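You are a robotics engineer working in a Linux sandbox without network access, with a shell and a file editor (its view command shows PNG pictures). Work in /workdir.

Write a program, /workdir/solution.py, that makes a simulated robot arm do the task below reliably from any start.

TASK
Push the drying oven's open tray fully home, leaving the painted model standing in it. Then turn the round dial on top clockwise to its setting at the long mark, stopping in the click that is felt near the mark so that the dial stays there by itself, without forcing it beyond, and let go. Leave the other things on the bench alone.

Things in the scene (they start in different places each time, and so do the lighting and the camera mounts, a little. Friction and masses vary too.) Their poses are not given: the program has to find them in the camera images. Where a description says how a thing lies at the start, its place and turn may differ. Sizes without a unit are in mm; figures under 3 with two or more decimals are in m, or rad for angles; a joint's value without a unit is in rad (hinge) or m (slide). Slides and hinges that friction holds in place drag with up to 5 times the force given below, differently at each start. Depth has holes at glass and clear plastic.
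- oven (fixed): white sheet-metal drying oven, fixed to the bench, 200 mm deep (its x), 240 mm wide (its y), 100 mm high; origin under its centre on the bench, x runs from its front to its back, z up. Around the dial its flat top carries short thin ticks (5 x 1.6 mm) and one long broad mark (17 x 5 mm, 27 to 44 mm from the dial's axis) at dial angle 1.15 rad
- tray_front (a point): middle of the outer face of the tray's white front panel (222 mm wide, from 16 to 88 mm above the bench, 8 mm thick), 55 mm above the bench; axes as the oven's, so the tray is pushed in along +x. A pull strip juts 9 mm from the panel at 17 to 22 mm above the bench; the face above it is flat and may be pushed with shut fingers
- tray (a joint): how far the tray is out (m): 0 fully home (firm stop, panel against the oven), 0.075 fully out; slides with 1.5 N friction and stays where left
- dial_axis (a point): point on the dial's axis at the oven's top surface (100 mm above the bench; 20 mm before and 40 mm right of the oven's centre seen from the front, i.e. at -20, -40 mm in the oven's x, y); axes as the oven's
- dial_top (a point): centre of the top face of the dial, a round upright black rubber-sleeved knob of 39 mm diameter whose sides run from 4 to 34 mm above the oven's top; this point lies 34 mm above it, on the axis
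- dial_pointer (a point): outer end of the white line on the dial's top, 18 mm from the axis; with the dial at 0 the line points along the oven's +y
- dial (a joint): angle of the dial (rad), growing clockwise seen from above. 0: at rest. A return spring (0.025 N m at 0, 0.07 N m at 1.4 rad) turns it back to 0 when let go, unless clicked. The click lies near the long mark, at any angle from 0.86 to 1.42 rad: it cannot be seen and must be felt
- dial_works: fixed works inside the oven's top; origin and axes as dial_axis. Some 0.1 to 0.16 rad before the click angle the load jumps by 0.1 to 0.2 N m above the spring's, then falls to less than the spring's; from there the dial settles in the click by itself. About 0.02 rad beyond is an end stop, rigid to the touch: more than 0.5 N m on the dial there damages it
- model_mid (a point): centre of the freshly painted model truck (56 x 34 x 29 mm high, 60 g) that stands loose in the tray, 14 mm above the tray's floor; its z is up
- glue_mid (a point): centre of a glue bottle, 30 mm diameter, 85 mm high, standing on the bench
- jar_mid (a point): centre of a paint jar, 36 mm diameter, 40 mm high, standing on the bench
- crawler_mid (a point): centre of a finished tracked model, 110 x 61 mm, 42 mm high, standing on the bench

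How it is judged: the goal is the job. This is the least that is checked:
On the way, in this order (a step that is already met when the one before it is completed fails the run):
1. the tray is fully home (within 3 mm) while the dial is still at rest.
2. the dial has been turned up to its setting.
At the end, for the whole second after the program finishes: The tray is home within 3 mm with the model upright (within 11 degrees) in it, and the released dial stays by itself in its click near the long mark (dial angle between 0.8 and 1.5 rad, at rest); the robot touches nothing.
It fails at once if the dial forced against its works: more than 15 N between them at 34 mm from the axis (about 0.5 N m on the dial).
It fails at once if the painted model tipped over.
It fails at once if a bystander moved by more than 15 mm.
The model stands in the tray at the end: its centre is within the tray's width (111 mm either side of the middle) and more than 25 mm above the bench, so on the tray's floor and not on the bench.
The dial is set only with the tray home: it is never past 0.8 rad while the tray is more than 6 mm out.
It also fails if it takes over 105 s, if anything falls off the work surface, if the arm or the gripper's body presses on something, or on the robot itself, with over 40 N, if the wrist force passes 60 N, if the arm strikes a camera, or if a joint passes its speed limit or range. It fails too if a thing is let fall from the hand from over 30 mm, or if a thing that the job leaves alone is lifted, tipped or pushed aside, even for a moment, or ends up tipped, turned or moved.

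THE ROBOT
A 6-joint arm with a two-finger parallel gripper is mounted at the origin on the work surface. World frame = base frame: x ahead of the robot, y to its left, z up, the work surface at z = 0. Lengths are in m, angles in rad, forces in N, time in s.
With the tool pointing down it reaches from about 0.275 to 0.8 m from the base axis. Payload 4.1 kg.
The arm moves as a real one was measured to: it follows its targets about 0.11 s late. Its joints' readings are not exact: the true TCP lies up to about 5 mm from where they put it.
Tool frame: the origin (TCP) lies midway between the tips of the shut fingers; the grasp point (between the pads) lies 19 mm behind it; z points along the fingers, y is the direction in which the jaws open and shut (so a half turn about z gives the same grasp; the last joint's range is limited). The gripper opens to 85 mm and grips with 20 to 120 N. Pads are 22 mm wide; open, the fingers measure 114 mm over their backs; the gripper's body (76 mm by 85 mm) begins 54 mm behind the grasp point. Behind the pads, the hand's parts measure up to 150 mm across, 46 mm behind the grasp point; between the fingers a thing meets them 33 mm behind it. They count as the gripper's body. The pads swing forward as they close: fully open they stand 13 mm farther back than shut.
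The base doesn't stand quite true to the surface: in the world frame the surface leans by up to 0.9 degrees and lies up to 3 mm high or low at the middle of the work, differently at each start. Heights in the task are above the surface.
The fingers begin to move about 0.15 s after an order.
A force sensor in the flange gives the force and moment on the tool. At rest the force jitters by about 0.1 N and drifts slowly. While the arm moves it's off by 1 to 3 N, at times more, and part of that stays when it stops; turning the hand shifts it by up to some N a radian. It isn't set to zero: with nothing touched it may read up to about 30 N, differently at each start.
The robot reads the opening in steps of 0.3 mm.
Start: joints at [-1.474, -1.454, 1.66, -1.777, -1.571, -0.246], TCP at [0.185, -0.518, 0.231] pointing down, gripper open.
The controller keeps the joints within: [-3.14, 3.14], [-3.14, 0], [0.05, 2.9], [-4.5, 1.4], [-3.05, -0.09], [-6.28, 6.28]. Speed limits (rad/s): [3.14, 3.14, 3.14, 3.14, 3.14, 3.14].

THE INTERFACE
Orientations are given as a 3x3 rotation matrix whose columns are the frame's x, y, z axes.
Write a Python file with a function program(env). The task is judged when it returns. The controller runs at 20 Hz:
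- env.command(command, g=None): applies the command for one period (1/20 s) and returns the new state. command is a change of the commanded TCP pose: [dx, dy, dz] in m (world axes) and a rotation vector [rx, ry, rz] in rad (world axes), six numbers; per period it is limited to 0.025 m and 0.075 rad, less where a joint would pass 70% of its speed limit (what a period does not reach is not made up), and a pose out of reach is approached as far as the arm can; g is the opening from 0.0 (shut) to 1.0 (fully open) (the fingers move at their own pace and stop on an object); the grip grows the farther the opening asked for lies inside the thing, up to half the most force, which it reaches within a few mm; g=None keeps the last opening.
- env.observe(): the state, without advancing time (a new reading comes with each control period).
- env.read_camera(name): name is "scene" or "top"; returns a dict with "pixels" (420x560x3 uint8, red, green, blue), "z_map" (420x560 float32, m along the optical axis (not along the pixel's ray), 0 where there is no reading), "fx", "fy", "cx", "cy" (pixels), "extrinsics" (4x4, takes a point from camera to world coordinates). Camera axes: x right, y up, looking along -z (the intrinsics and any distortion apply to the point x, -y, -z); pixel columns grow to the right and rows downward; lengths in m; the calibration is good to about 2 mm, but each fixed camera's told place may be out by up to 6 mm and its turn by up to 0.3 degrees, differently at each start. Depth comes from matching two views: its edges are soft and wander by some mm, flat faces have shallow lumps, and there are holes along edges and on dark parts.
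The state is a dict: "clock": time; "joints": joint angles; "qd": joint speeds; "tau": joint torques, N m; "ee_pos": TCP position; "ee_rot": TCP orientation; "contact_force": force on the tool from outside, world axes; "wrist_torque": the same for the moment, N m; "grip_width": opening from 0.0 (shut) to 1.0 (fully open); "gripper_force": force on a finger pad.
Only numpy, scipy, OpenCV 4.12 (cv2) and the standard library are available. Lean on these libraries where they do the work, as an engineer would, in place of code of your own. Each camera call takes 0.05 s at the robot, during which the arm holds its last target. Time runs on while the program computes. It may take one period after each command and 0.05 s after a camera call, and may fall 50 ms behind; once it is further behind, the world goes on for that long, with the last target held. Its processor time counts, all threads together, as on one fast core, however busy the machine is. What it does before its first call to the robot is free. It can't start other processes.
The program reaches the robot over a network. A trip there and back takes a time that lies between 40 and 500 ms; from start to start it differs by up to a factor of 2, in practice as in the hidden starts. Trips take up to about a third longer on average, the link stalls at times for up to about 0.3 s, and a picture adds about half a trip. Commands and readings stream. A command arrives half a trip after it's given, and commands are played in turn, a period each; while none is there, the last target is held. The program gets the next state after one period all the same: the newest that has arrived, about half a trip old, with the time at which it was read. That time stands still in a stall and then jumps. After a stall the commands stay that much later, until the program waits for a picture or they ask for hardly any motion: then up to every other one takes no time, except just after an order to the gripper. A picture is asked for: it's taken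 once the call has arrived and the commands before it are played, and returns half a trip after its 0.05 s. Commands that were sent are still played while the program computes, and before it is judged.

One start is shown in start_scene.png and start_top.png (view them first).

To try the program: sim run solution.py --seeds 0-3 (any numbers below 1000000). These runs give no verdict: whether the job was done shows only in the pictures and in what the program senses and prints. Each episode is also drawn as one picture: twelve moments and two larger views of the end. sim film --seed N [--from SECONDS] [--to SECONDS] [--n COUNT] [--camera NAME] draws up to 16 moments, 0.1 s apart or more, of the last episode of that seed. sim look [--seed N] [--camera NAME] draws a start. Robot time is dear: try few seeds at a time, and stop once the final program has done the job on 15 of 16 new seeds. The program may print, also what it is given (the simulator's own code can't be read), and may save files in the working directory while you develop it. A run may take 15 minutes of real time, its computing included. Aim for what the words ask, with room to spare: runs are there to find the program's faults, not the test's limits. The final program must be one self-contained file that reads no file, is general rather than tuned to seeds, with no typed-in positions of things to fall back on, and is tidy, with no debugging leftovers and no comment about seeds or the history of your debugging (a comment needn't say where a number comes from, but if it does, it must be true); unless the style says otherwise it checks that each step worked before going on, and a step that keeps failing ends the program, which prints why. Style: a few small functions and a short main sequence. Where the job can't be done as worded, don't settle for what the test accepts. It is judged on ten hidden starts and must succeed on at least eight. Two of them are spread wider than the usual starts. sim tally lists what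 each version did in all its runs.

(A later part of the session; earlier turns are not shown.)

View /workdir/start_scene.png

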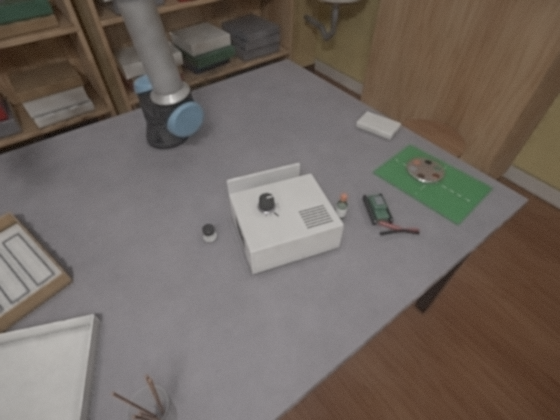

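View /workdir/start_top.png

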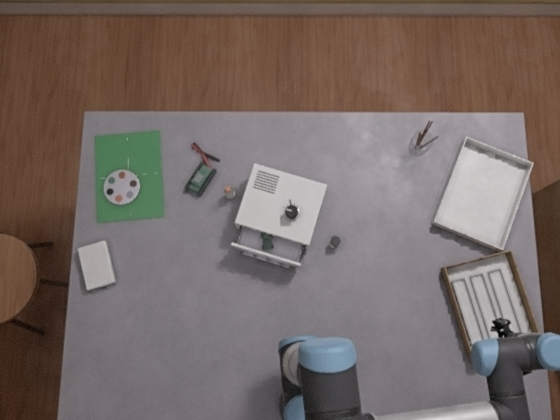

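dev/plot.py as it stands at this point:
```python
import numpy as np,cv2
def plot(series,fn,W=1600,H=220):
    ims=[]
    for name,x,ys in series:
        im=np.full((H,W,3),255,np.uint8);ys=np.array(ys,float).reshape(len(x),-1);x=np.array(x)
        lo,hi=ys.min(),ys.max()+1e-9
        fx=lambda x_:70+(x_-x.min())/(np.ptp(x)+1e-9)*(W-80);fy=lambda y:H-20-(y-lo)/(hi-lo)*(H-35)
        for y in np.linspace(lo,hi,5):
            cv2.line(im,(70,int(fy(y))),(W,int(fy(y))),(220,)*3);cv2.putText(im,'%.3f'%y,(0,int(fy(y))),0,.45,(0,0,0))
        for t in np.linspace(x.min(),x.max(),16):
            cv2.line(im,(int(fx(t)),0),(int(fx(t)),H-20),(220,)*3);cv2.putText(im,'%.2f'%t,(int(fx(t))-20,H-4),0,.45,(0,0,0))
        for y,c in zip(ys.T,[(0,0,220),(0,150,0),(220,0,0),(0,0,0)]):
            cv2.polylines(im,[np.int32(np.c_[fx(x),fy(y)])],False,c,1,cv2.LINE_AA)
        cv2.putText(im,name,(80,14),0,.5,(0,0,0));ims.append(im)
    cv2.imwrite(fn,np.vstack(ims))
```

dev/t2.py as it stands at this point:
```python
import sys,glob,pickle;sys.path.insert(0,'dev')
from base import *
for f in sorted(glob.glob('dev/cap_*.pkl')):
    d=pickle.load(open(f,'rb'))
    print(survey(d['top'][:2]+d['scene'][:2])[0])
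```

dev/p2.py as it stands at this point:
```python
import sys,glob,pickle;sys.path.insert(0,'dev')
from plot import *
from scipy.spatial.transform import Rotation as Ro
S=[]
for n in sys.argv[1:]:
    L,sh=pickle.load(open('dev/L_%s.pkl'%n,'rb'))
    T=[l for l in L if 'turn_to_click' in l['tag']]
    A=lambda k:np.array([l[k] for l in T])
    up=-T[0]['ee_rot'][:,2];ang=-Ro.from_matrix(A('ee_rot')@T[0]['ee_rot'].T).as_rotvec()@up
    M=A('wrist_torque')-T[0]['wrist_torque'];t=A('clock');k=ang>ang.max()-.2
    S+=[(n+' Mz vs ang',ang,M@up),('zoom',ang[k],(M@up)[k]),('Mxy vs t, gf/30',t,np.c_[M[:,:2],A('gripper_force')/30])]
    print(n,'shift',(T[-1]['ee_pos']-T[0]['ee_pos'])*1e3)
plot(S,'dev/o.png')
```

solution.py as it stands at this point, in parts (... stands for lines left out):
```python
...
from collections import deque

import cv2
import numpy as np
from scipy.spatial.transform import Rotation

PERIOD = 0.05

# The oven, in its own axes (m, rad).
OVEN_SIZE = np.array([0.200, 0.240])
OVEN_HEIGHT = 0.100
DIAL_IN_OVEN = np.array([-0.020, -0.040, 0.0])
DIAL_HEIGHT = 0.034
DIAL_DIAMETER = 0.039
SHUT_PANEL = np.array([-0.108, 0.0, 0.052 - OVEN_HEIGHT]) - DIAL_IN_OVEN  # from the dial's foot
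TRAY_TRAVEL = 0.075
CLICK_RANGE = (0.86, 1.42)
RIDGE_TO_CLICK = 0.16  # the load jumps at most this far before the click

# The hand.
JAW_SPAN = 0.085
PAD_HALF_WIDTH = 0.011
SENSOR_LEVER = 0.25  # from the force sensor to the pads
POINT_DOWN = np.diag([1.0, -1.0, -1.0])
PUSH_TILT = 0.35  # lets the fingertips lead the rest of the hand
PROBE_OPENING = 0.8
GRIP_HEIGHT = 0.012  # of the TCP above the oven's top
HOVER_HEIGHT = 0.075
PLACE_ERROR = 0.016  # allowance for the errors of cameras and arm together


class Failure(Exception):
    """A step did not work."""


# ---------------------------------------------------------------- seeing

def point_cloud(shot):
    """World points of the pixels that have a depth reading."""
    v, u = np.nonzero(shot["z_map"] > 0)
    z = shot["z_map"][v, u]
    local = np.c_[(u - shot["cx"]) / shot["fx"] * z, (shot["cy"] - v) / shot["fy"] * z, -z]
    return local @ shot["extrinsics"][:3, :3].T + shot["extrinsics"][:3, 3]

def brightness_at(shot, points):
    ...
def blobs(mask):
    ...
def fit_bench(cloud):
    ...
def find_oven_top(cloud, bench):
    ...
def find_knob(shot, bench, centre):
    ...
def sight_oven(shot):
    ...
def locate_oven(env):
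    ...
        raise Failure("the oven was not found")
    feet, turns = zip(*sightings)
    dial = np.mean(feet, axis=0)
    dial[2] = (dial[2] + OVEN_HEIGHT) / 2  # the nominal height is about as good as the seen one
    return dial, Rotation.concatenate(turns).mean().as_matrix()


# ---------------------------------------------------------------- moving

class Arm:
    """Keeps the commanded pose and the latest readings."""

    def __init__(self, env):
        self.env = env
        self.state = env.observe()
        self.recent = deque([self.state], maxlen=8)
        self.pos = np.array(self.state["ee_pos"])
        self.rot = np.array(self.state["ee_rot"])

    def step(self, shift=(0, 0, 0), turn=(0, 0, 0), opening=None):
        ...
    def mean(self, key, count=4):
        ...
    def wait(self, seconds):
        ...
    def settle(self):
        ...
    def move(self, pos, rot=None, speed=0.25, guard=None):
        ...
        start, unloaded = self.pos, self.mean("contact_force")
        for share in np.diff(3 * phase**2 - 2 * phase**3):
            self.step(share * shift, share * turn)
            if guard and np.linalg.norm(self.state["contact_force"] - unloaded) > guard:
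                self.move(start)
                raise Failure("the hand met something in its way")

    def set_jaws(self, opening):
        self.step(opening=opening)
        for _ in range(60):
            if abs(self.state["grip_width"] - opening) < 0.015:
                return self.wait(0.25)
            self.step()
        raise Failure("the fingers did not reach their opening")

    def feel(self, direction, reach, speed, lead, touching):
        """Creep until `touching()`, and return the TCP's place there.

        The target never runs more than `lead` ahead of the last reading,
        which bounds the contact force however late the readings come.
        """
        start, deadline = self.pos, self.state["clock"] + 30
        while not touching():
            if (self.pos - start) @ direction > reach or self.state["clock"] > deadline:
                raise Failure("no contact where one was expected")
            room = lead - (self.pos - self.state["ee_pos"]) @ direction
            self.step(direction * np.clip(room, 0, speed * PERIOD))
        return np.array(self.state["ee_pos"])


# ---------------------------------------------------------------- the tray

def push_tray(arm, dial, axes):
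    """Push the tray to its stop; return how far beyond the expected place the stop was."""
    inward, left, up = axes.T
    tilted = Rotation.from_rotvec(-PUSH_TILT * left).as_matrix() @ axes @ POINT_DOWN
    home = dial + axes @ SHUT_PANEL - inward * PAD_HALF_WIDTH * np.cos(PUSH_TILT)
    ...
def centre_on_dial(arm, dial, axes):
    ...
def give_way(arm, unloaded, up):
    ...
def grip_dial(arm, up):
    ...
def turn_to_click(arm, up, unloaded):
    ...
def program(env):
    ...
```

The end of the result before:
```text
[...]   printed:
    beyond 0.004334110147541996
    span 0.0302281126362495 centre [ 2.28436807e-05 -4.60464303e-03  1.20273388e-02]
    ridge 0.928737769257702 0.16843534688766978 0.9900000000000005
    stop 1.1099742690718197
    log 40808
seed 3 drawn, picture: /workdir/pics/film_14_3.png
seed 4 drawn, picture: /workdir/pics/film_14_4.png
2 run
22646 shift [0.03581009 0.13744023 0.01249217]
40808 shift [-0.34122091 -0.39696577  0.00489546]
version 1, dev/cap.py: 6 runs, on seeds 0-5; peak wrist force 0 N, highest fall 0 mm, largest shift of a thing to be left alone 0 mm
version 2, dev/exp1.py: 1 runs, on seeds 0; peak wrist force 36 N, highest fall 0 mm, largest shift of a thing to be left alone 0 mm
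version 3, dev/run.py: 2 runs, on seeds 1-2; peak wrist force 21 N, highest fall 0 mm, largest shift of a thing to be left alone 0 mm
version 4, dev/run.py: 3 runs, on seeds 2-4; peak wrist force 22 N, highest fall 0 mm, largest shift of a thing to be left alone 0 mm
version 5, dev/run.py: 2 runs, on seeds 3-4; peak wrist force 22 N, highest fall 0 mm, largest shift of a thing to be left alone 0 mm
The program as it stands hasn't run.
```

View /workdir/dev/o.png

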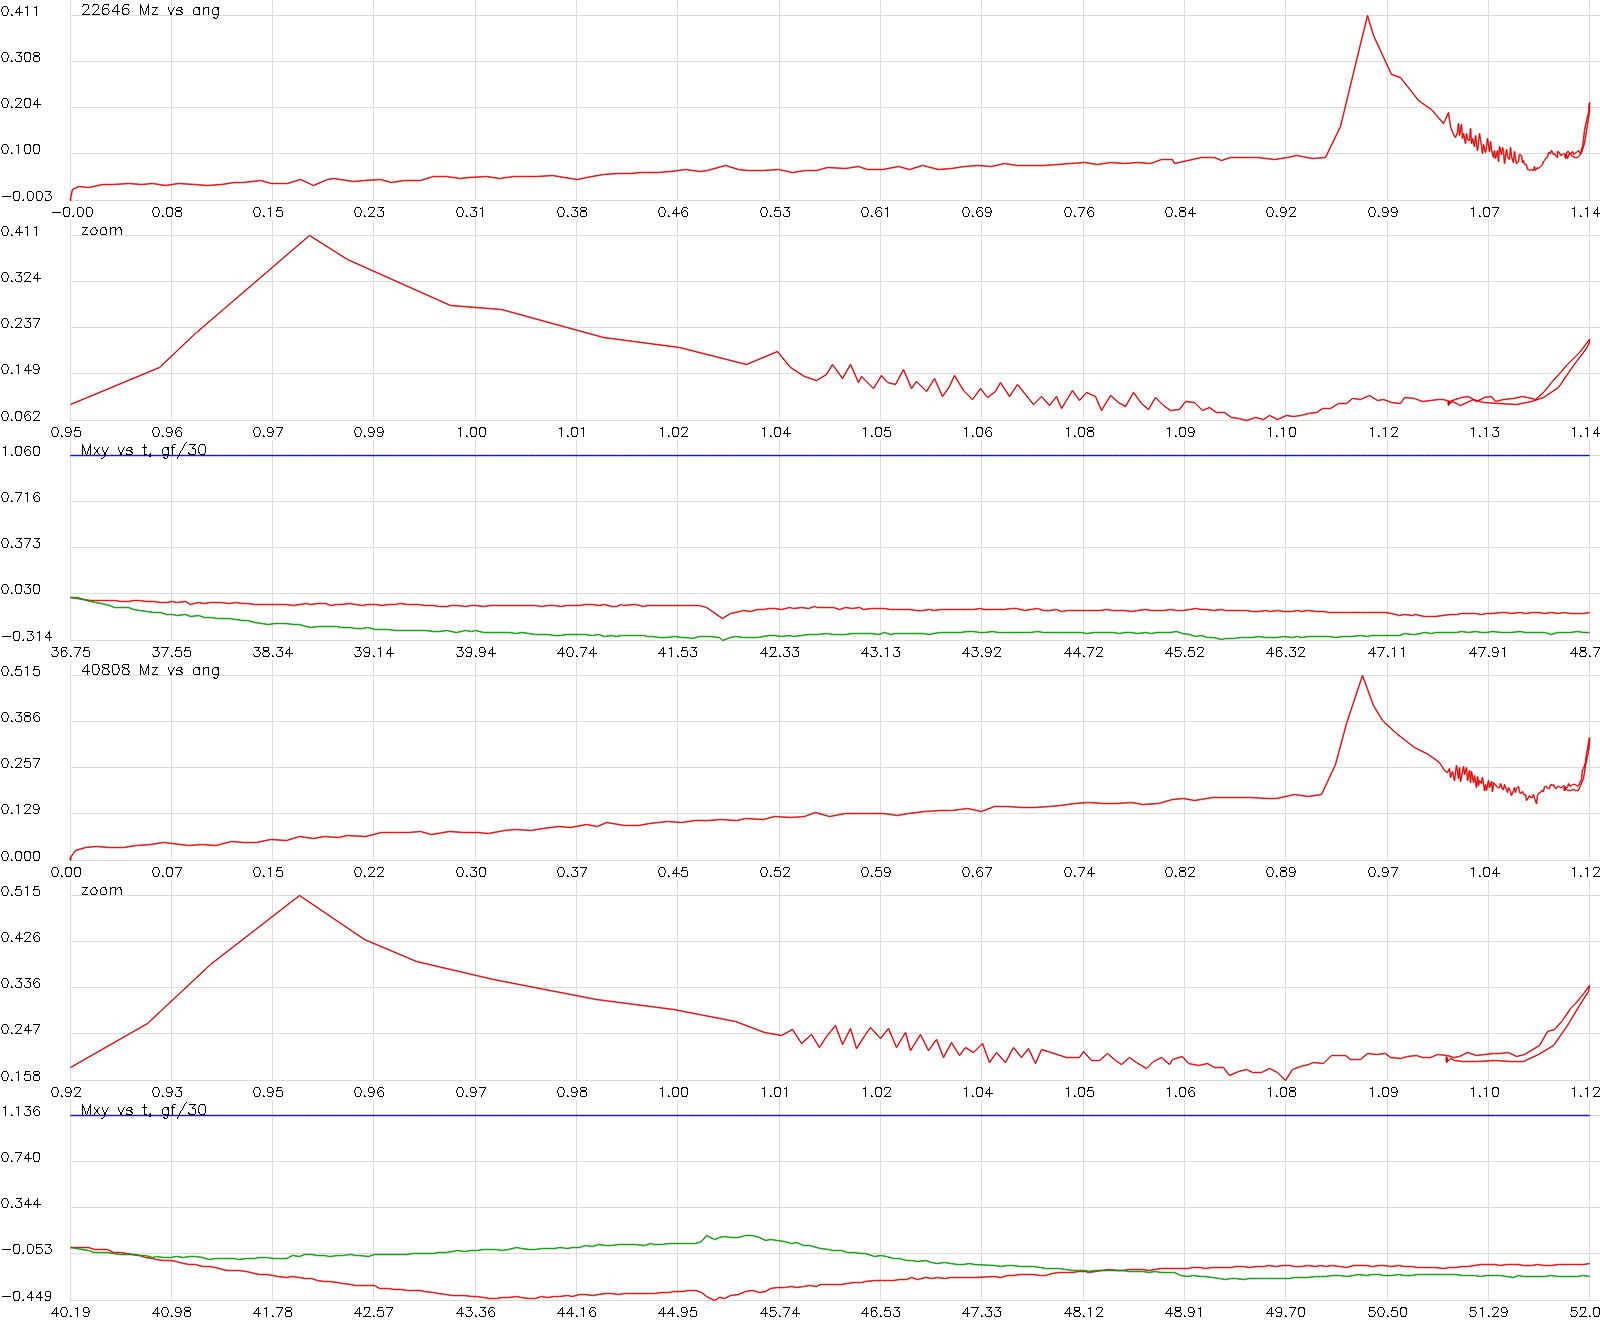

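```bash
cd /workdir; cat > dev/t3.py <<'E'
import sys,glob,pickle;sys.path.insert(0,'.')
from solution import *
ims=[]
for f in sorted(glob.glob('dev/L_*.pkl')):
    L,sh=pickle.load(open(f,'rb'));row=[]
    for n,i,c in (sh[0],sh[-2]):
        try: foot,turn=sight_oven(c)
        except Failure as e: print(f,e);row.append(np.zeros((300,300),np.uint8));continue
        ang=np.arange(-np.pi,np.pi,.02);r=np.arange(.006,.015,.001)[:,None]
        P=np.dstack([r*np.sin(ang),r*np.cos(ang),np.full((len(r),len(ang)),DIAL_HEIGHT)])
        b=brightness_at(c,foot+P@turn.as_matrix().T).mean(0)
        print(f,'ptr %.2f'%ang[b.argmax()],b.max().round(),np.median(b).round())
        g=np.linspace(.05,-.05,300);X,Y=np.meshgrid(g,g,indexing='ij')
        row.append(brightness_at(c,foot+np.dstack([X,Y,X*0+DIAL_HEIGHT])@turn.as_matrix().T).astype(np.uint8))
    ims.append(np.vstack(row))
    idx=[k for k in range(1,len(L)) if L[k]['tag'][:2]==['centre_on_dial','move'] and L[k-1]['tag'][:2]==['centre_on_dial','wait']]
    k0=[k for k in range(len(L)) if L[k]['tag'][:2]==['centre_on_dial','feel']][0]
    R=L[k0]['ee_rot']@POINT_DOWN;m=lambda k,key:np.mean([l[key] for l in L[k-4:k]],0)@R
    for k,sg in zip(idx,(-1,1)):
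        M=m(k,'wrist_torque')-m(k0,'wrist_torque');F=np.cross([0,0,1],M)/.25
        print('   F',F.round(2),(m(k,'contact_force')-m(k0,'contact_force')).round(2),'Mz %.3f x mm %.2f'%(M[2],1e3*(M[2]+sg*.034*F[0])/F[1]))
cv2.imwrite('dev/o.png',np.hstack(ims))
E
python3 dev/t3.py
```

View /workdir/dev/o.png

```text
dev/L_22646.pkl ptr 0.34 135.0 43.0
dev/L_22646.pkl ptr 1.10 148.0 45.0
   F [  1.25 -11.85   0.  ] [  0.92 -12.28  -2.38] Mz 0.037 x mm 0.44
   F [-1.31 12.39  0.  ] [-1.6  11.64  2.83] Mz 0.045 x mm 0.03
dev/L_29716.pkl ptr 0.18 151.0 39.0
dev/L_29716.pkl ptr 1.16 165.0 41.0
   F [ -0.39 -11.65   0.  ] [ -0.52 -11.22   0.11] Mz -0.002 x mm -0.95
   F [ 0.41 11.73 -0.  ] [ 0.59 11.79  0.79] Mz -0.027 x mm -1.11
dev/L_40808.pkl ptr -0.04 137.0 41.0
dev/L_40808.pkl ptr 1.02 109.0 29.0
   F [ -1.21 -12.25   0.  ] [ -1.26 -12.22  -0.62] Mz -0.028 x mm -1.08
   F [ 1.41 12.74 -0.  ] [ 1.41 12.34 -0.99] Mz -0.055 x mm -0.52
dev/L_44482.pkl ptr -0.00 161.0 50.0
dev/L_44482.pkl ptr 0.94 166.0 53.0
   F [  0.13 -11.36   0.  ] [ -0.31 -11.56  -0.77] Mz 0.007 x mm -0.19
   F [-0.1  12.07  0.  ] [-0.54 11.61  1.83] Mz -0.012 x mm -1.23
dev/L_a1.pkl ptr -0.00 161.0 50.0
dev/L_a1.pkl ptr 0.94 166.0 53.0
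   F [  0.13 -11.36   0.  ] [ -0.31 -11.56  -0.77] Mz 0.007 x mm -0.19
   F [-0.1  12.07  0.  ] [-0.54 11.61  1.83] Mz -0.012 x mm -1.23
dev/L_a2.pkl ptr 0.18 151.0 39.0
dev/L_a2.pkl ptr 0.14 153.0 40.0
   F [ -0.39 -11.65   0.  ] [ -0.52 -11.22   0.11] Mz -0.002 x mm -0.95
   F [ 0.41 11.73 -0.  ] [ 0.59 11.79  0.79] Mz -0.027 x mm -1.11
dev/L_b3.pkl ptr 0.34 135.0 43.0
dev/L_b3.pkl ptr 0.34 138.0 44.0
   F [  1.25 -11.85   0.  ] [  0.92 -12.28  -2.38] Mz 0.037 x mm 0.44
   F [-1.31 12.39  0.  ] [-1.6  11.64  2.83] Mz 0.045 x mm 0.03
dev/L_b4.pkl ptr -0.04 137.0 41.0
dev/L_b4.pkl ptr 1.08 110.0 29.0
   F [ -1.21 -12.25   0.  ] [ -1.26 -12.22  -0.62] Mz -0.028 x mm -1.08
   F [ 1.41 12.74 -0.  ] [ 1.41 12.34 -0.99] Mz -0.055 x mm -0.52
```

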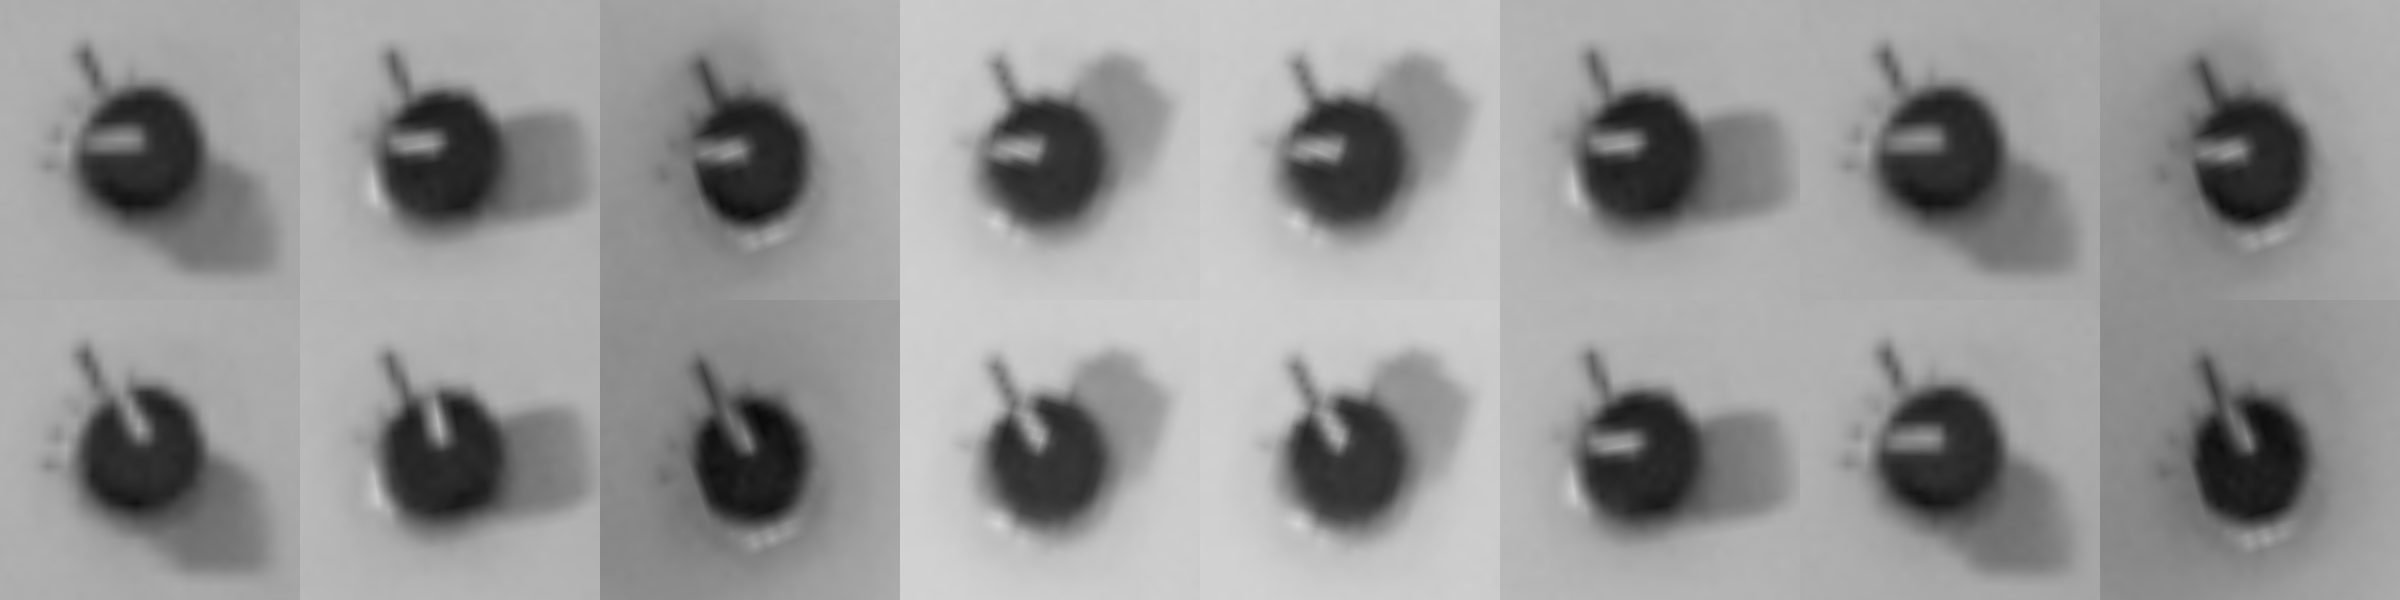

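```bash
cd /workdir; cat > dev/edit.py <<'E'
s=open('solution.py').read()
head=s[:s.index('# The oven, in its own')]
see=s[s.index('class Failure'):s.index('# ---------------------------------------------------------------- moving')]
arm=s[s.index('# ---------------------------------------------------------------- moving'):s.index('# ---------------------------------------------------------------- the tray')]
consts='''# The oven, in its own axes (m, rad).
OVEN_SIZE = np.array([0.200, 0.240])
OVEN_HEIGHT = 0.100
DIAL_IN_OVEN = np.array([-0.020, -0.040, 0.0])
DIAL_HEIGHT = 0.034
DIAL_DIAMETER = 0.039
PUSH_SPOT = np.array([-0.088, 0.0, -0.047])  # on the shut tray's panel, from the dial's foot
TRAY_TRAVEL = 0.075
TRAY_TOLERANCE = 0.003
CLICK_RANGE = (0.86, 1.42)

# The hand (m, rad; openings as a share of the span).
JAW_SPAN = 0.085
PAD_HALF_WIDTH = 0.011
SENSOR_LEVER = 0.25  # from the force sensor to the pads
POINT_DOWN = np.diag([1.0, -1.0, -1.0])
PUSH_TILT = 0.22  # lets the fingertips lead the rest of the hand
PROBE_OPENING = 0.8
GRIP_OPENING = (DIAL_DIAMETER - 0.0025) / JAW_SPAN
GRIP_HEIGHT = 0.012  # of the TCP above the oven's top
PLACE_ERROR = 0.016  # allowance for the errors of cameras and arm together

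# Turning: the rate (rad/s) and how far the target may run ahead of the readings (rad).
BRISK = (0.16, 0.07)
GENTLE = (0.02, 0.012)

LAST_RETRY = 65.0  # s; after this there is no time left to repeat a step


'''
see=see.rstrip()+'''


def read_pointer(env):
    """The dial's angle, from the white line on the knob as the top camera sees it."""
    steps = np.arange(-0.013, 0.013, 0.0005)
    x, y = np.meshgrid(steps, steps)
    inside = np.hypot(x, y) < 0.013
    for _ in range(3):
        shot = env.read_camera("top")
        try:
            foot, turn = sight_oven(shot)
        except Failure as reason:
            print(f"top camera: {reason}")
            continue
        face = foot + np.dstack([x, y, np.full_like(x, DIAL_HEIGHT)]) @ turn.as_matrix().T
        view = brightness_at(shot, face)[inside]
        line = np.c_[x[inside], y[inside]][view > (np.median(view) + view.max()) / 2]
        along = cv2.fitLine(np.float32(line), cv2.DIST_L2, 0, 0.01, 0.01)[:2, 0]
        return np.arctan2(*(along * np.sign(along @ line.mean(axis=0))))
    raise Failure("the dial's pointer could not be seen")


'''
arm=arm.replace('''        self.rot = np.array(self.state["ee_rot"])
''','''        self.rot = np.array(self.state["ee_rot"])
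        self.rest_pose = self.pos, self.rot
''').replace('''    def set_jaws(''','''    def travel(self, pos, rot):
        """Go a long way, by a waypoint that keeps the hand well out from the base."""
        via = (self.pos + pos) / 2
        via[:2] *= max(1.0, 0.42 / np.linalg.norm(via[:2]))
        self.move(via, Rotation.from_matrix([self.rot, rot]).mean().as_matrix())
        self.move(pos, rot)

    def withdraw(self):
        """Let go of whatever is between the jaws and draw back along the fingers."""
        if self.state["grip_width"] > 0.2:
            self.set_jaws(1.0)
        self.move(self.pos - 0.13 * self.rot[:, 2], speed=0.15)

    def set_jaws(''').replace('''        """Creep until `touching()`, and return the TCP's place there.''','''        """Creep until `touching()`, and return the TCP's place there.''')
rest='''def sideways_force(moment, up):
    """The level force on the pads of the upright hand; the moment shows it more cleanly."""
    return np.cross(up, moment) / SENSOR_LEVER


# ---------------------------------------------------------------- the tray

def push_tray(arm, dial, axes):
    """Push the tray to its stop; return how far beyond the expected place the stop was."""
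    inward, left, up = axes.T
    tilted = Rotation.from_rotvec(-PUSH_TILT * left).as_matrix() @ axes @ POINT_DOWN
    home = dial + axes @ PUSH_SPOT - inward * PAD_HALF_WIDTH * np.cos(PUSH_TILT)
    start = home - inward * (TRAY_TRAVEL + PLACE_ERROR + 0.012)

    arm.step(opening=0.0)
    arm.travel(start + 0.16 * up, tilted)
    arm.move(start + 0.05 * up, speed=0.2)
    arm.move(start, speed=0.07, guard=12)
    arm.settle()
    unloaded = arm.mean("contact_force")
    arm.move(home - inward * PLACE_ERROR, speed=0.03, guard=25)
    stop = arm.feel(inward, 2 * PLACE_ERROR, speed=0.002, lead=0.0011,
                    touching=lambda: (unloaded - arm.mean("contact_force", 2)) @ inward > 14)
    arm.move(arm.pos - 0.02 * inward, speed=0.06)
    arm.withdraw()
    return (stop - home) @ inward


def straddle_dial(arm, dial, axes):
    """Bring the open jaws around the knob, from above unless they are there already."""
    up = axes[:, 2]
    target = dial + GRIP_HEIGHT * up
    if np.linalg.norm(target - arm.pos) > 0.02:
        arm.step(opening=1.0)
        arm.travel(target + 0.075 * up, axes @ POINT_DOWN)
        arm.set_jaws(1.0)
    arm.move(target, speed=0.05, guard=12)
    arm.set_jaws(PROBE_OPENING)
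    arm.settle()


def probe_dial(arm, axes):
    """Touch the knob with each pad; return its offset (inward, left) from the TCP's first place."""
    inward, left, up = axes.T
    start, unloaded = arm.pos, arm.mean("wrist_torque")
    play = PROBE_OPENING * JAW_SPAN - DIAL_DIAMETER
    touches, along_pad = [], []
    for side, retreat in ((left, play - 0.006), (-left, play / 2)):
        touch = arm.feel(side, play + 0.004, speed=0.006, lead=0.002,
                         touching=lambda: arm.state["gripper_force"] > 2)
        arm.wait(0.6)
        # The moment about the hand's axis tells where along the pad the knob bears.
        moment = arm.mean("wrist_torque") - unloaded
        force = sideways_force(moment, up)
        pad = -side * PROBE_OPENING * JAW_SPAN / 2
        along_pad.append((moment - np.cross(pad, force)) @ up / (force @ left))
        touches.append((touch - start) @ left)
        arm.move(arm.pos - ((arm.pos - touch) @ side + retreat) * side, speed=0.04)
        arm.settle()
    if abs(touches[0] - touches[1] - play) > 0.005:
        raise Failure("what the pads touched is not as wide as the dial")
    return np.mean(along_pad), np.mean(touches)


def shut_tray(arm, dial, axes):
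    """Push the tray home and check its stop against the dial; return the dial's foot as felt."""
    dial = dial + axes[:, 0] * push_tray(arm, dial, axes)
    straddle_dial(arm, dial, axes)
    gap, aside = probe_dial(arm, axes)
    if not -PAD_HALF_WIDTH < gap < TRAY_TOLERANCE:
        raise Failure(f"the tray stopped {1000 * gap:.1f} mm from home")
    print(f"Tray home (its stop and the dial's place agree to {1000 * abs(gap):.1f} mm).")
    return dial + axes @ [gap, aside, 0.0]


# ---------------------------------------------------------------- the dial

class DialGrip:
    """Grips the knob and turns it clockwise, giving way to sideways load."""

    def __init__(self, arm, up):
        self.arm, self.up = arm, up
        self.start, self.unloaded = arm.rot, arm.mean("wrist_torque")
        self.angles, self.loads = [], []
        arm.step(opening=GRIP_OPENING)
        arm.wait(1.2)
        if arm.state["gripper_force"] < 15:
            raise Failure("the jaws did not grip the dial")
        self.deadline = arm.state["clock"] + 45

    def angle_of(self, rot):
        return -Rotation.from_matrix(rot @ self.start.T).as_rotvec() @ self.up

    def turn(self, pace):
        """Turn for one period; return the newest angle and load."""
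        rate, lead = pace
        arm = self.arm
        target, angle = self.angle_of(arm.rot), self.angle_of(arm.state["ee_rot"])
        if angle > CLICK_RANGE[1] + 0.08 or arm.state["clock"] > self.deadline:
            raise Failure("no click was felt")
        force = sideways_force(arm.mean("wrist_torque", 2) - self.unloaded, self.up)
        arm.step(np.clip(6e-5 * force, -0.002, 0.002) * PERIOD,
                 -self.up * np.clip(angle + lead - target, 0, rate * PERIOD))
        self.angles.append(self.angle_of(arm.state["ee_rot"]))
        self.loads.append((arm.state["wrist_torque"] - self.unloaded) @ self.up)
        return self.angles[-1], self.loads[-1]

    def turn_to_ridge(self):
        """Turn until the load jumps; return the angle before it and the spring's load line."""
        angle = 0.0
        while angle < 0.035:
            angle, load = self.turn(GENTLE)
            if load > 0.15:
                raise Failure("the dial does not turn freely")
        while angle < CLICK_RANGE[0] - 0.3:
            angle, load = self.turn(BRISK)
        while True:
            foot, angles = angle, np.array(self.angles)
            behind = (angles > foot - 0.35) & (angles < foot - 0.01)
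            spring = np.poly1d(np.polyfit(angles[behind], np.array(self.loads)[behind], 1))
            angle, load = self.turn(BRISK)
            if load > spring(angle) + 0.045:
                return foot, spring

    def turn_into_click(self, foot, spring):
        """Cross the ridge, then creep until the load has dipped and begins to rise again."""
        while self.angle_of(self.arm.rot) < foot + BRISK[1]:  # creeping here would stick and slip
            self.turn(BRISK)
        lowest = np.inf
        while True:
            angle, _ = self.turn(GENTLE)
            if angle < foot + BRISK[1]:
                continue
            excess = np.mean(self.loads[-5:]) - spring(angle)
            lowest = min(lowest, excess)
            if excess > lowest + (0.022 if lowest < 0 else 0.06):
                break
        self.arm.step(turn=self.up * (self.angle_of(self.arm.rot) - angle))
        self.arm.wait(0.6)
        return angle


def set_dial(arm, dial, axes):
    """Turn the dial into its click and let go."""
    straddle_dial(arm, dial, axes)
    grip = DialGrip(arm, axes[:, 2])
    foot, spring = grip.turn_to_ridge()
    angle = grip.turn_into_click(foot, spring)
    print(f"Load jumped at {foot:.2f} rad; click felt at {angle:.2f} rad.")
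    arm.withdraw()


def check_dial(arm):
    """Move out of the camera's way and see that the dial has stayed up."""
    arm.travel(*arm.rest_pose)
    angle = read_pointer(arm.env)
    if not CLICK_RANGE[0] - 0.3 < angle < CLICK_RANGE[1] + 0.3:
        raise Failure(f"the released dial stands at {angle:.2f} rad")
    print(f"The released dial stays at about {angle:.2f} rad.")


# ---------------------------------------------------------------- the job

def attempt(arm, step):
    """Do a step; if it fails, draw back and try once more while there is time."""
    for last_try in (False, True):
        try:
            return step()
        except Failure as reason:
            if arm.pos[2] < 2 * OVEN_HEIGHT:
                arm.withdraw()
            if last_try or arm.state["clock"] > LAST_RETRY:
                raise
            print(f"Trying again: {reason}.")


def program(env):
    arm = Arm(env)
    try:
        seen, axes = locate_oven(env)
        dial = attempt(arm, lambda: shut_tray(arm, seen, axes))
        attempt(arm, lambda: set_dial(arm, dial, axes))
    except Failure as reason:
        print(f"Stopped: {reason}.")
'''
rest=rest.replace('''    arm.withdraw()


def check_dial(arm):
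    """Move out of the camera's way and see that the dial has stayed up."""
''','''    arm.withdraw()
''').replace('"""Turn the dial into its click and let go."""','"""Turn the dial into its click, let go, and see from the rest pose that it stays."""')
open('solution.py','w').write(head+consts+see+arm+rest)
E
cp solution.py dev/v1.py; python3 dev/edit.py; cat > dev/t4.py <<'E'
import sys,glob,pickle;sys.path.insert(0,'.')
from solution import *
class E:
    def __init__(s,c):s.c=c
    def read_camera(s,n):return s.c
for f in sorted(glob.glob('dev/L_*.pkl')):
    L,sh=pickle.load(open(f,'rb'));print(f,[round(float(read_pointer(E(c))),2) for n,i,c in sh if n=='top'])
for f in sorted(glob.glob('dev/cap_*.pkl')):
    print([round(float(read_pointer(E(c))),2) for c in pickle.load(open(f,'rb'))['top']])
E
python3 dev/t4.py
```

```text
dev/L_22646.pkl [-0.18, -0.19, 1.05]
dev/L_29716.pkl [-0.15, -0.19, 1.35]
dev/L_40808.pkl [-0.12, -0.08, 1.03]
dev/L_44482.pkl [0.05, 0.02, 1.16]
dev/L_a1.pkl [0.05, 0.02, 1.16]
dev/L_a2.pkl [-0.15, -0.19, -0.2]
dev/L_b3.pkl [-0.18, -0.19, -0.22]
dev/L_b4.pkl [-0.12, -0.08, 1.1]
[-0.18, -0.18, -0.19]
[-0.05, -0.02, -0.04]
[0.05, -0.13, 0.02]
[-0.15, -0.15, -0.19]
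[0.03, -0.03, 0.03]
[-0.12, -0.1, -0.08]
```

```bash
cd /workdir; cat solution.py dev/wrap.py > dev/run.py; sim run dev/run.py --seeds 10-13 | tee dev/out; sed -i "s/if 'turn_to_click' in l\['tag'\]/if any(x.startswith('turn_') for x in l['tag'])/; s/,('Mxy vs t.*)\]$/]/" dev/p2.py;  python3 dev/p2.py $(awk '/ log /{print $2}' dev/out)
```

View /workdir/dev/o.png

```text
seed 10: ran (57.08 s)
  peaks (forces smoothed over 0.04 s; joint_speed as a share of its limit): {'wrist_N': 22.77, 'joint_speed': 0.29}
  printed:
    Tray home (its stop and the dial's place agree to 0.4 mm).
    Load jumped at 0.79 rad; click felt at 0.95 rad.
    The released dial stays at about 1.05 rad.
    log 78489
seed 11: ran (61.6 s)
  peaks (forces smoothed over 0.04 s; joint_speed as a share of its limit): {'wrist_N': 21.08, 'joint_speed': 0.29}
  printed:
    Tray home (its stop and the dial's place agree to 0.1 mm).
    Load jumped at 1.21 rad; click felt at 1.37 rad.
    The released dial stays at about 1.48 rad.
    log 20767
seed 12: ran (56.97 s, 0.05 s of it while the program computed)
  peaks (forces smoothed over 0.04 s; joint_speed as a share of its limit): {'wrist_N': 22.71, 'joint_speed': 0.28}
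  printed:
    Tray home (its stop and the dial's place agree to 0.1 mm).
    Load jumped at 0.85 rad; click felt at 1.01 rad.
    The released dial stays at about 0.93 rad.
    log 25476
seed 13: ran (62.58 s, 0.05 s of it while the program computed)
  peaks (forces smoothed over 0.04 s; joint_speed as a share of its limit): {'wrist_N': 17.62, 'joint_speed': 0.31}
  printed:
    Tray home (its stop and the dial's place agree to 0.8 mm).
    Load jumped at 1.22 rad; click felt at 1.38 rad.
    The released dial stays at about 1.29 rad.
    log 74067
seed 10 drawn, picture: /workdir/pics/film_18_10.png
seed 11 drawn, picture: /workdir/pics/film_18_11.png
seed 12 drawn, picture: /workdir/pics/film_18_12.png
seed 13 drawn, picture: /workdir/pics/film_18_13.png
4 run
78489 shift [0.2509931  0.42173564 0.020087  ]
20767 shift [0.07559419 0.07784328 0.02351979]
25476 shift [0.10262953 0.22389887 0.01817027]
74067 shift [1.25528322 1.12541592 0.02370137]
```

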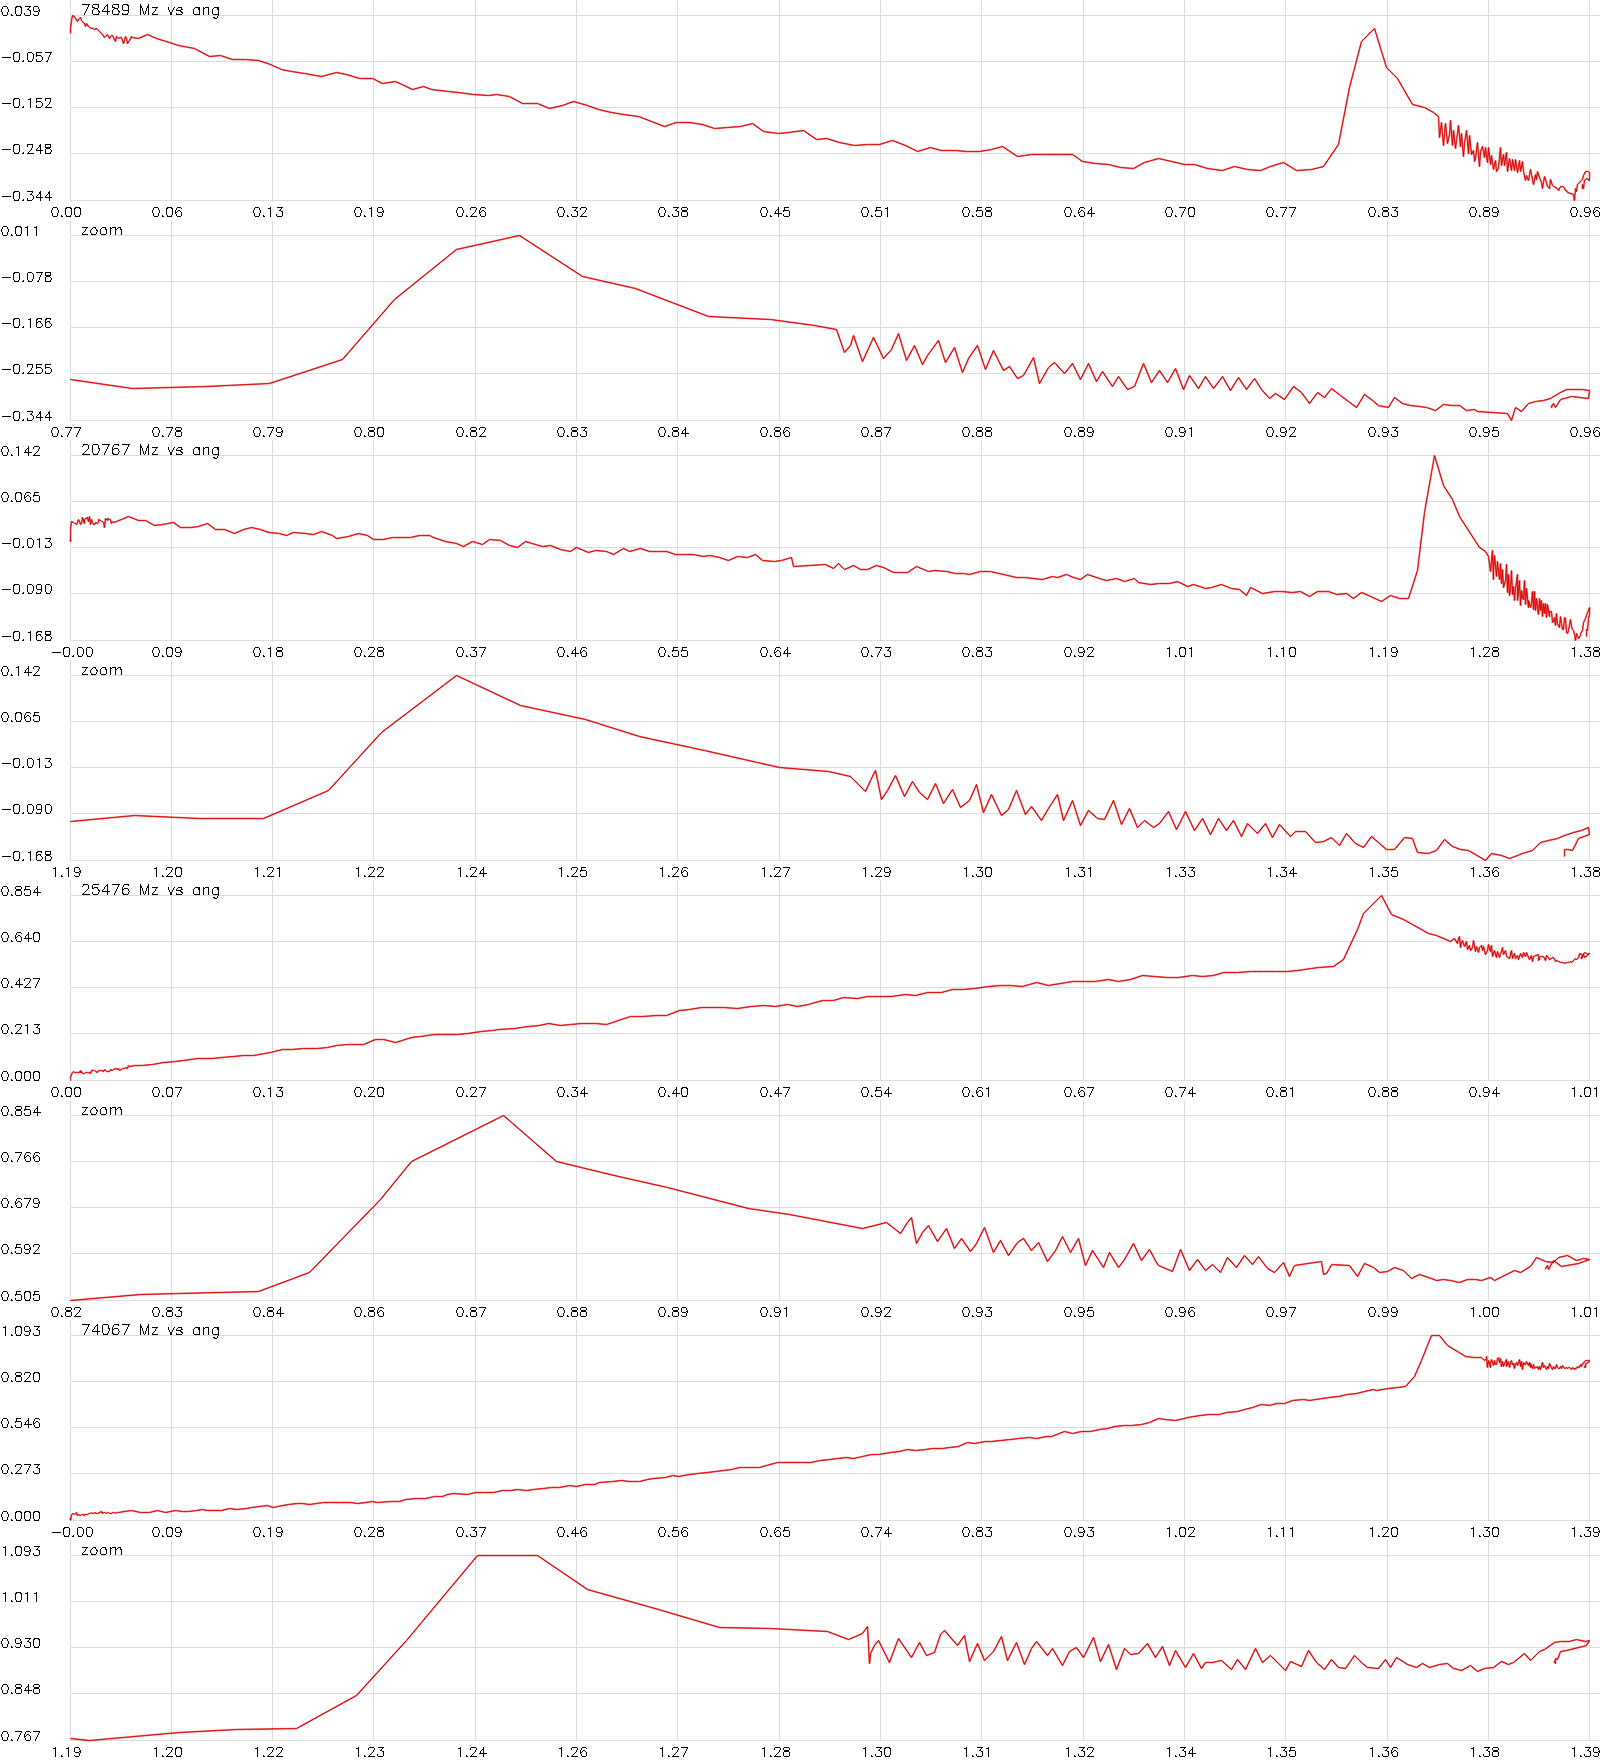

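```bash
cd /workdir; cat > dev/t5.py <<'E'
import sys,glob,pickle;sys.path.insert(0,'dev')
from plot import *
from scipy.spatial.transform import Rotation as Ro
np.set_printoptions(precision=2,suppress=True)
S=[]
for n in sys.argv[1:]:
    L,sh=pickle.load(open('dev/L_%s.pkl'%n,'rb'))
    I=[i for i,l in enumerate(L) if any(x.startswith('turn_') for x in l['tag'])];T=[L[i] for i in I]
    A=lambda k:np.array([l[k] for l in T])
    up=-T[0]['ee_rot'][:,2];ang=-Ro.from_matrix(A('ee_rot')@T[0]['ee_rot'].T).as_rotvec()@up
    M=A('wrist_torque')@up
    m=lambda i,k:np.mean([l[k] for l in L[i-4:i]],0)
    e=I[-1]
    print(n,'grip %.0f'%L[e]['gripper_force'],'real F',m(e,'contact_force')-m(e+18,'contact_force'),'real M',m(e,'wrist_torque')-m(e+18,'wrist_torque'),'drift M',m(e+18,'wrist_torque')-m(I[0]-22,'wrist_torque'),'F',m(e+18,'contact_force')-m(I[0]-22,'contact_force'))
    for i in range(len(ang)):
        if ang[i]<.56:continue
        b=(ang[:i]>ang[i-1]-.35)&(ang[:i]<ang[i-1]-.01);p=np.poly1d(np.polyfit(ang[:i][b],M[:i][b],1))
        if M[i]>p(ang[i])+.045:break
    foot=ang[i-1];ex=np.convolve(M,np.ones(5)/5)[:len(M)]-p(ang);k=ang>foot+.07
    print('   peak %.2f'%(M-p(ang))[i:].max())
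    S.append((n,ang[k]-foot,np.c_[ex[k],ex[k]-np.minimum.accumulate(ex[k])]))
plot(S,'dev/o.png',H=200)
E
python3 dev/t5.py 78489 20767 25476 74067 22646 40808
```

View /workdir/dev/o.png

View /workdir/pics/film_18_13.png

```text
78489 grip 35 real F [-0.09 -1.15  2.09] real M [-0.3  -0.14  0.03] drift M [ 0.38  0.06 -0.35] F [-0.74  2.4   0.06]
   peak 0.31
20767 grip 38 real F [-0.28 -0.36  2.34] real M [-0.08  0.01  0.03] drift M [ 0.08 -0.07 -0.18] F [-3.05  0.15  0.38]
   peak 0.24
25476 grip 37 real F [ 0.34 -0.07  2.68] real M [-0.03 -0.09  0.03] drift M [0.07 0.01 0.53] F [-0.95  1.45  0.59]
   peak 0.32
74067 grip 35 real F [-0.36 -0.48  2.61] real M [-0.16  0.09  0.05] drift M [ 0.22 -0.24  0.85] F [-1.18  4.66  0.21]
   peak 0.28
22646 grip 32 real F [-0.1   0.04  2.11] real M [0.01 0.01 0.05] drift M [-0.07 -0.09  0.05] F [ 2.55  0.01 -0.76]
   peak 0.31
40808 grip 34 real F [-0.07 -0.35  2.  ] real M [-0.03 -0.09  0.06] drift M [-0.12  0.08  0.14] F [-2.8   1.94 -0.81]
   peak 0.33
```

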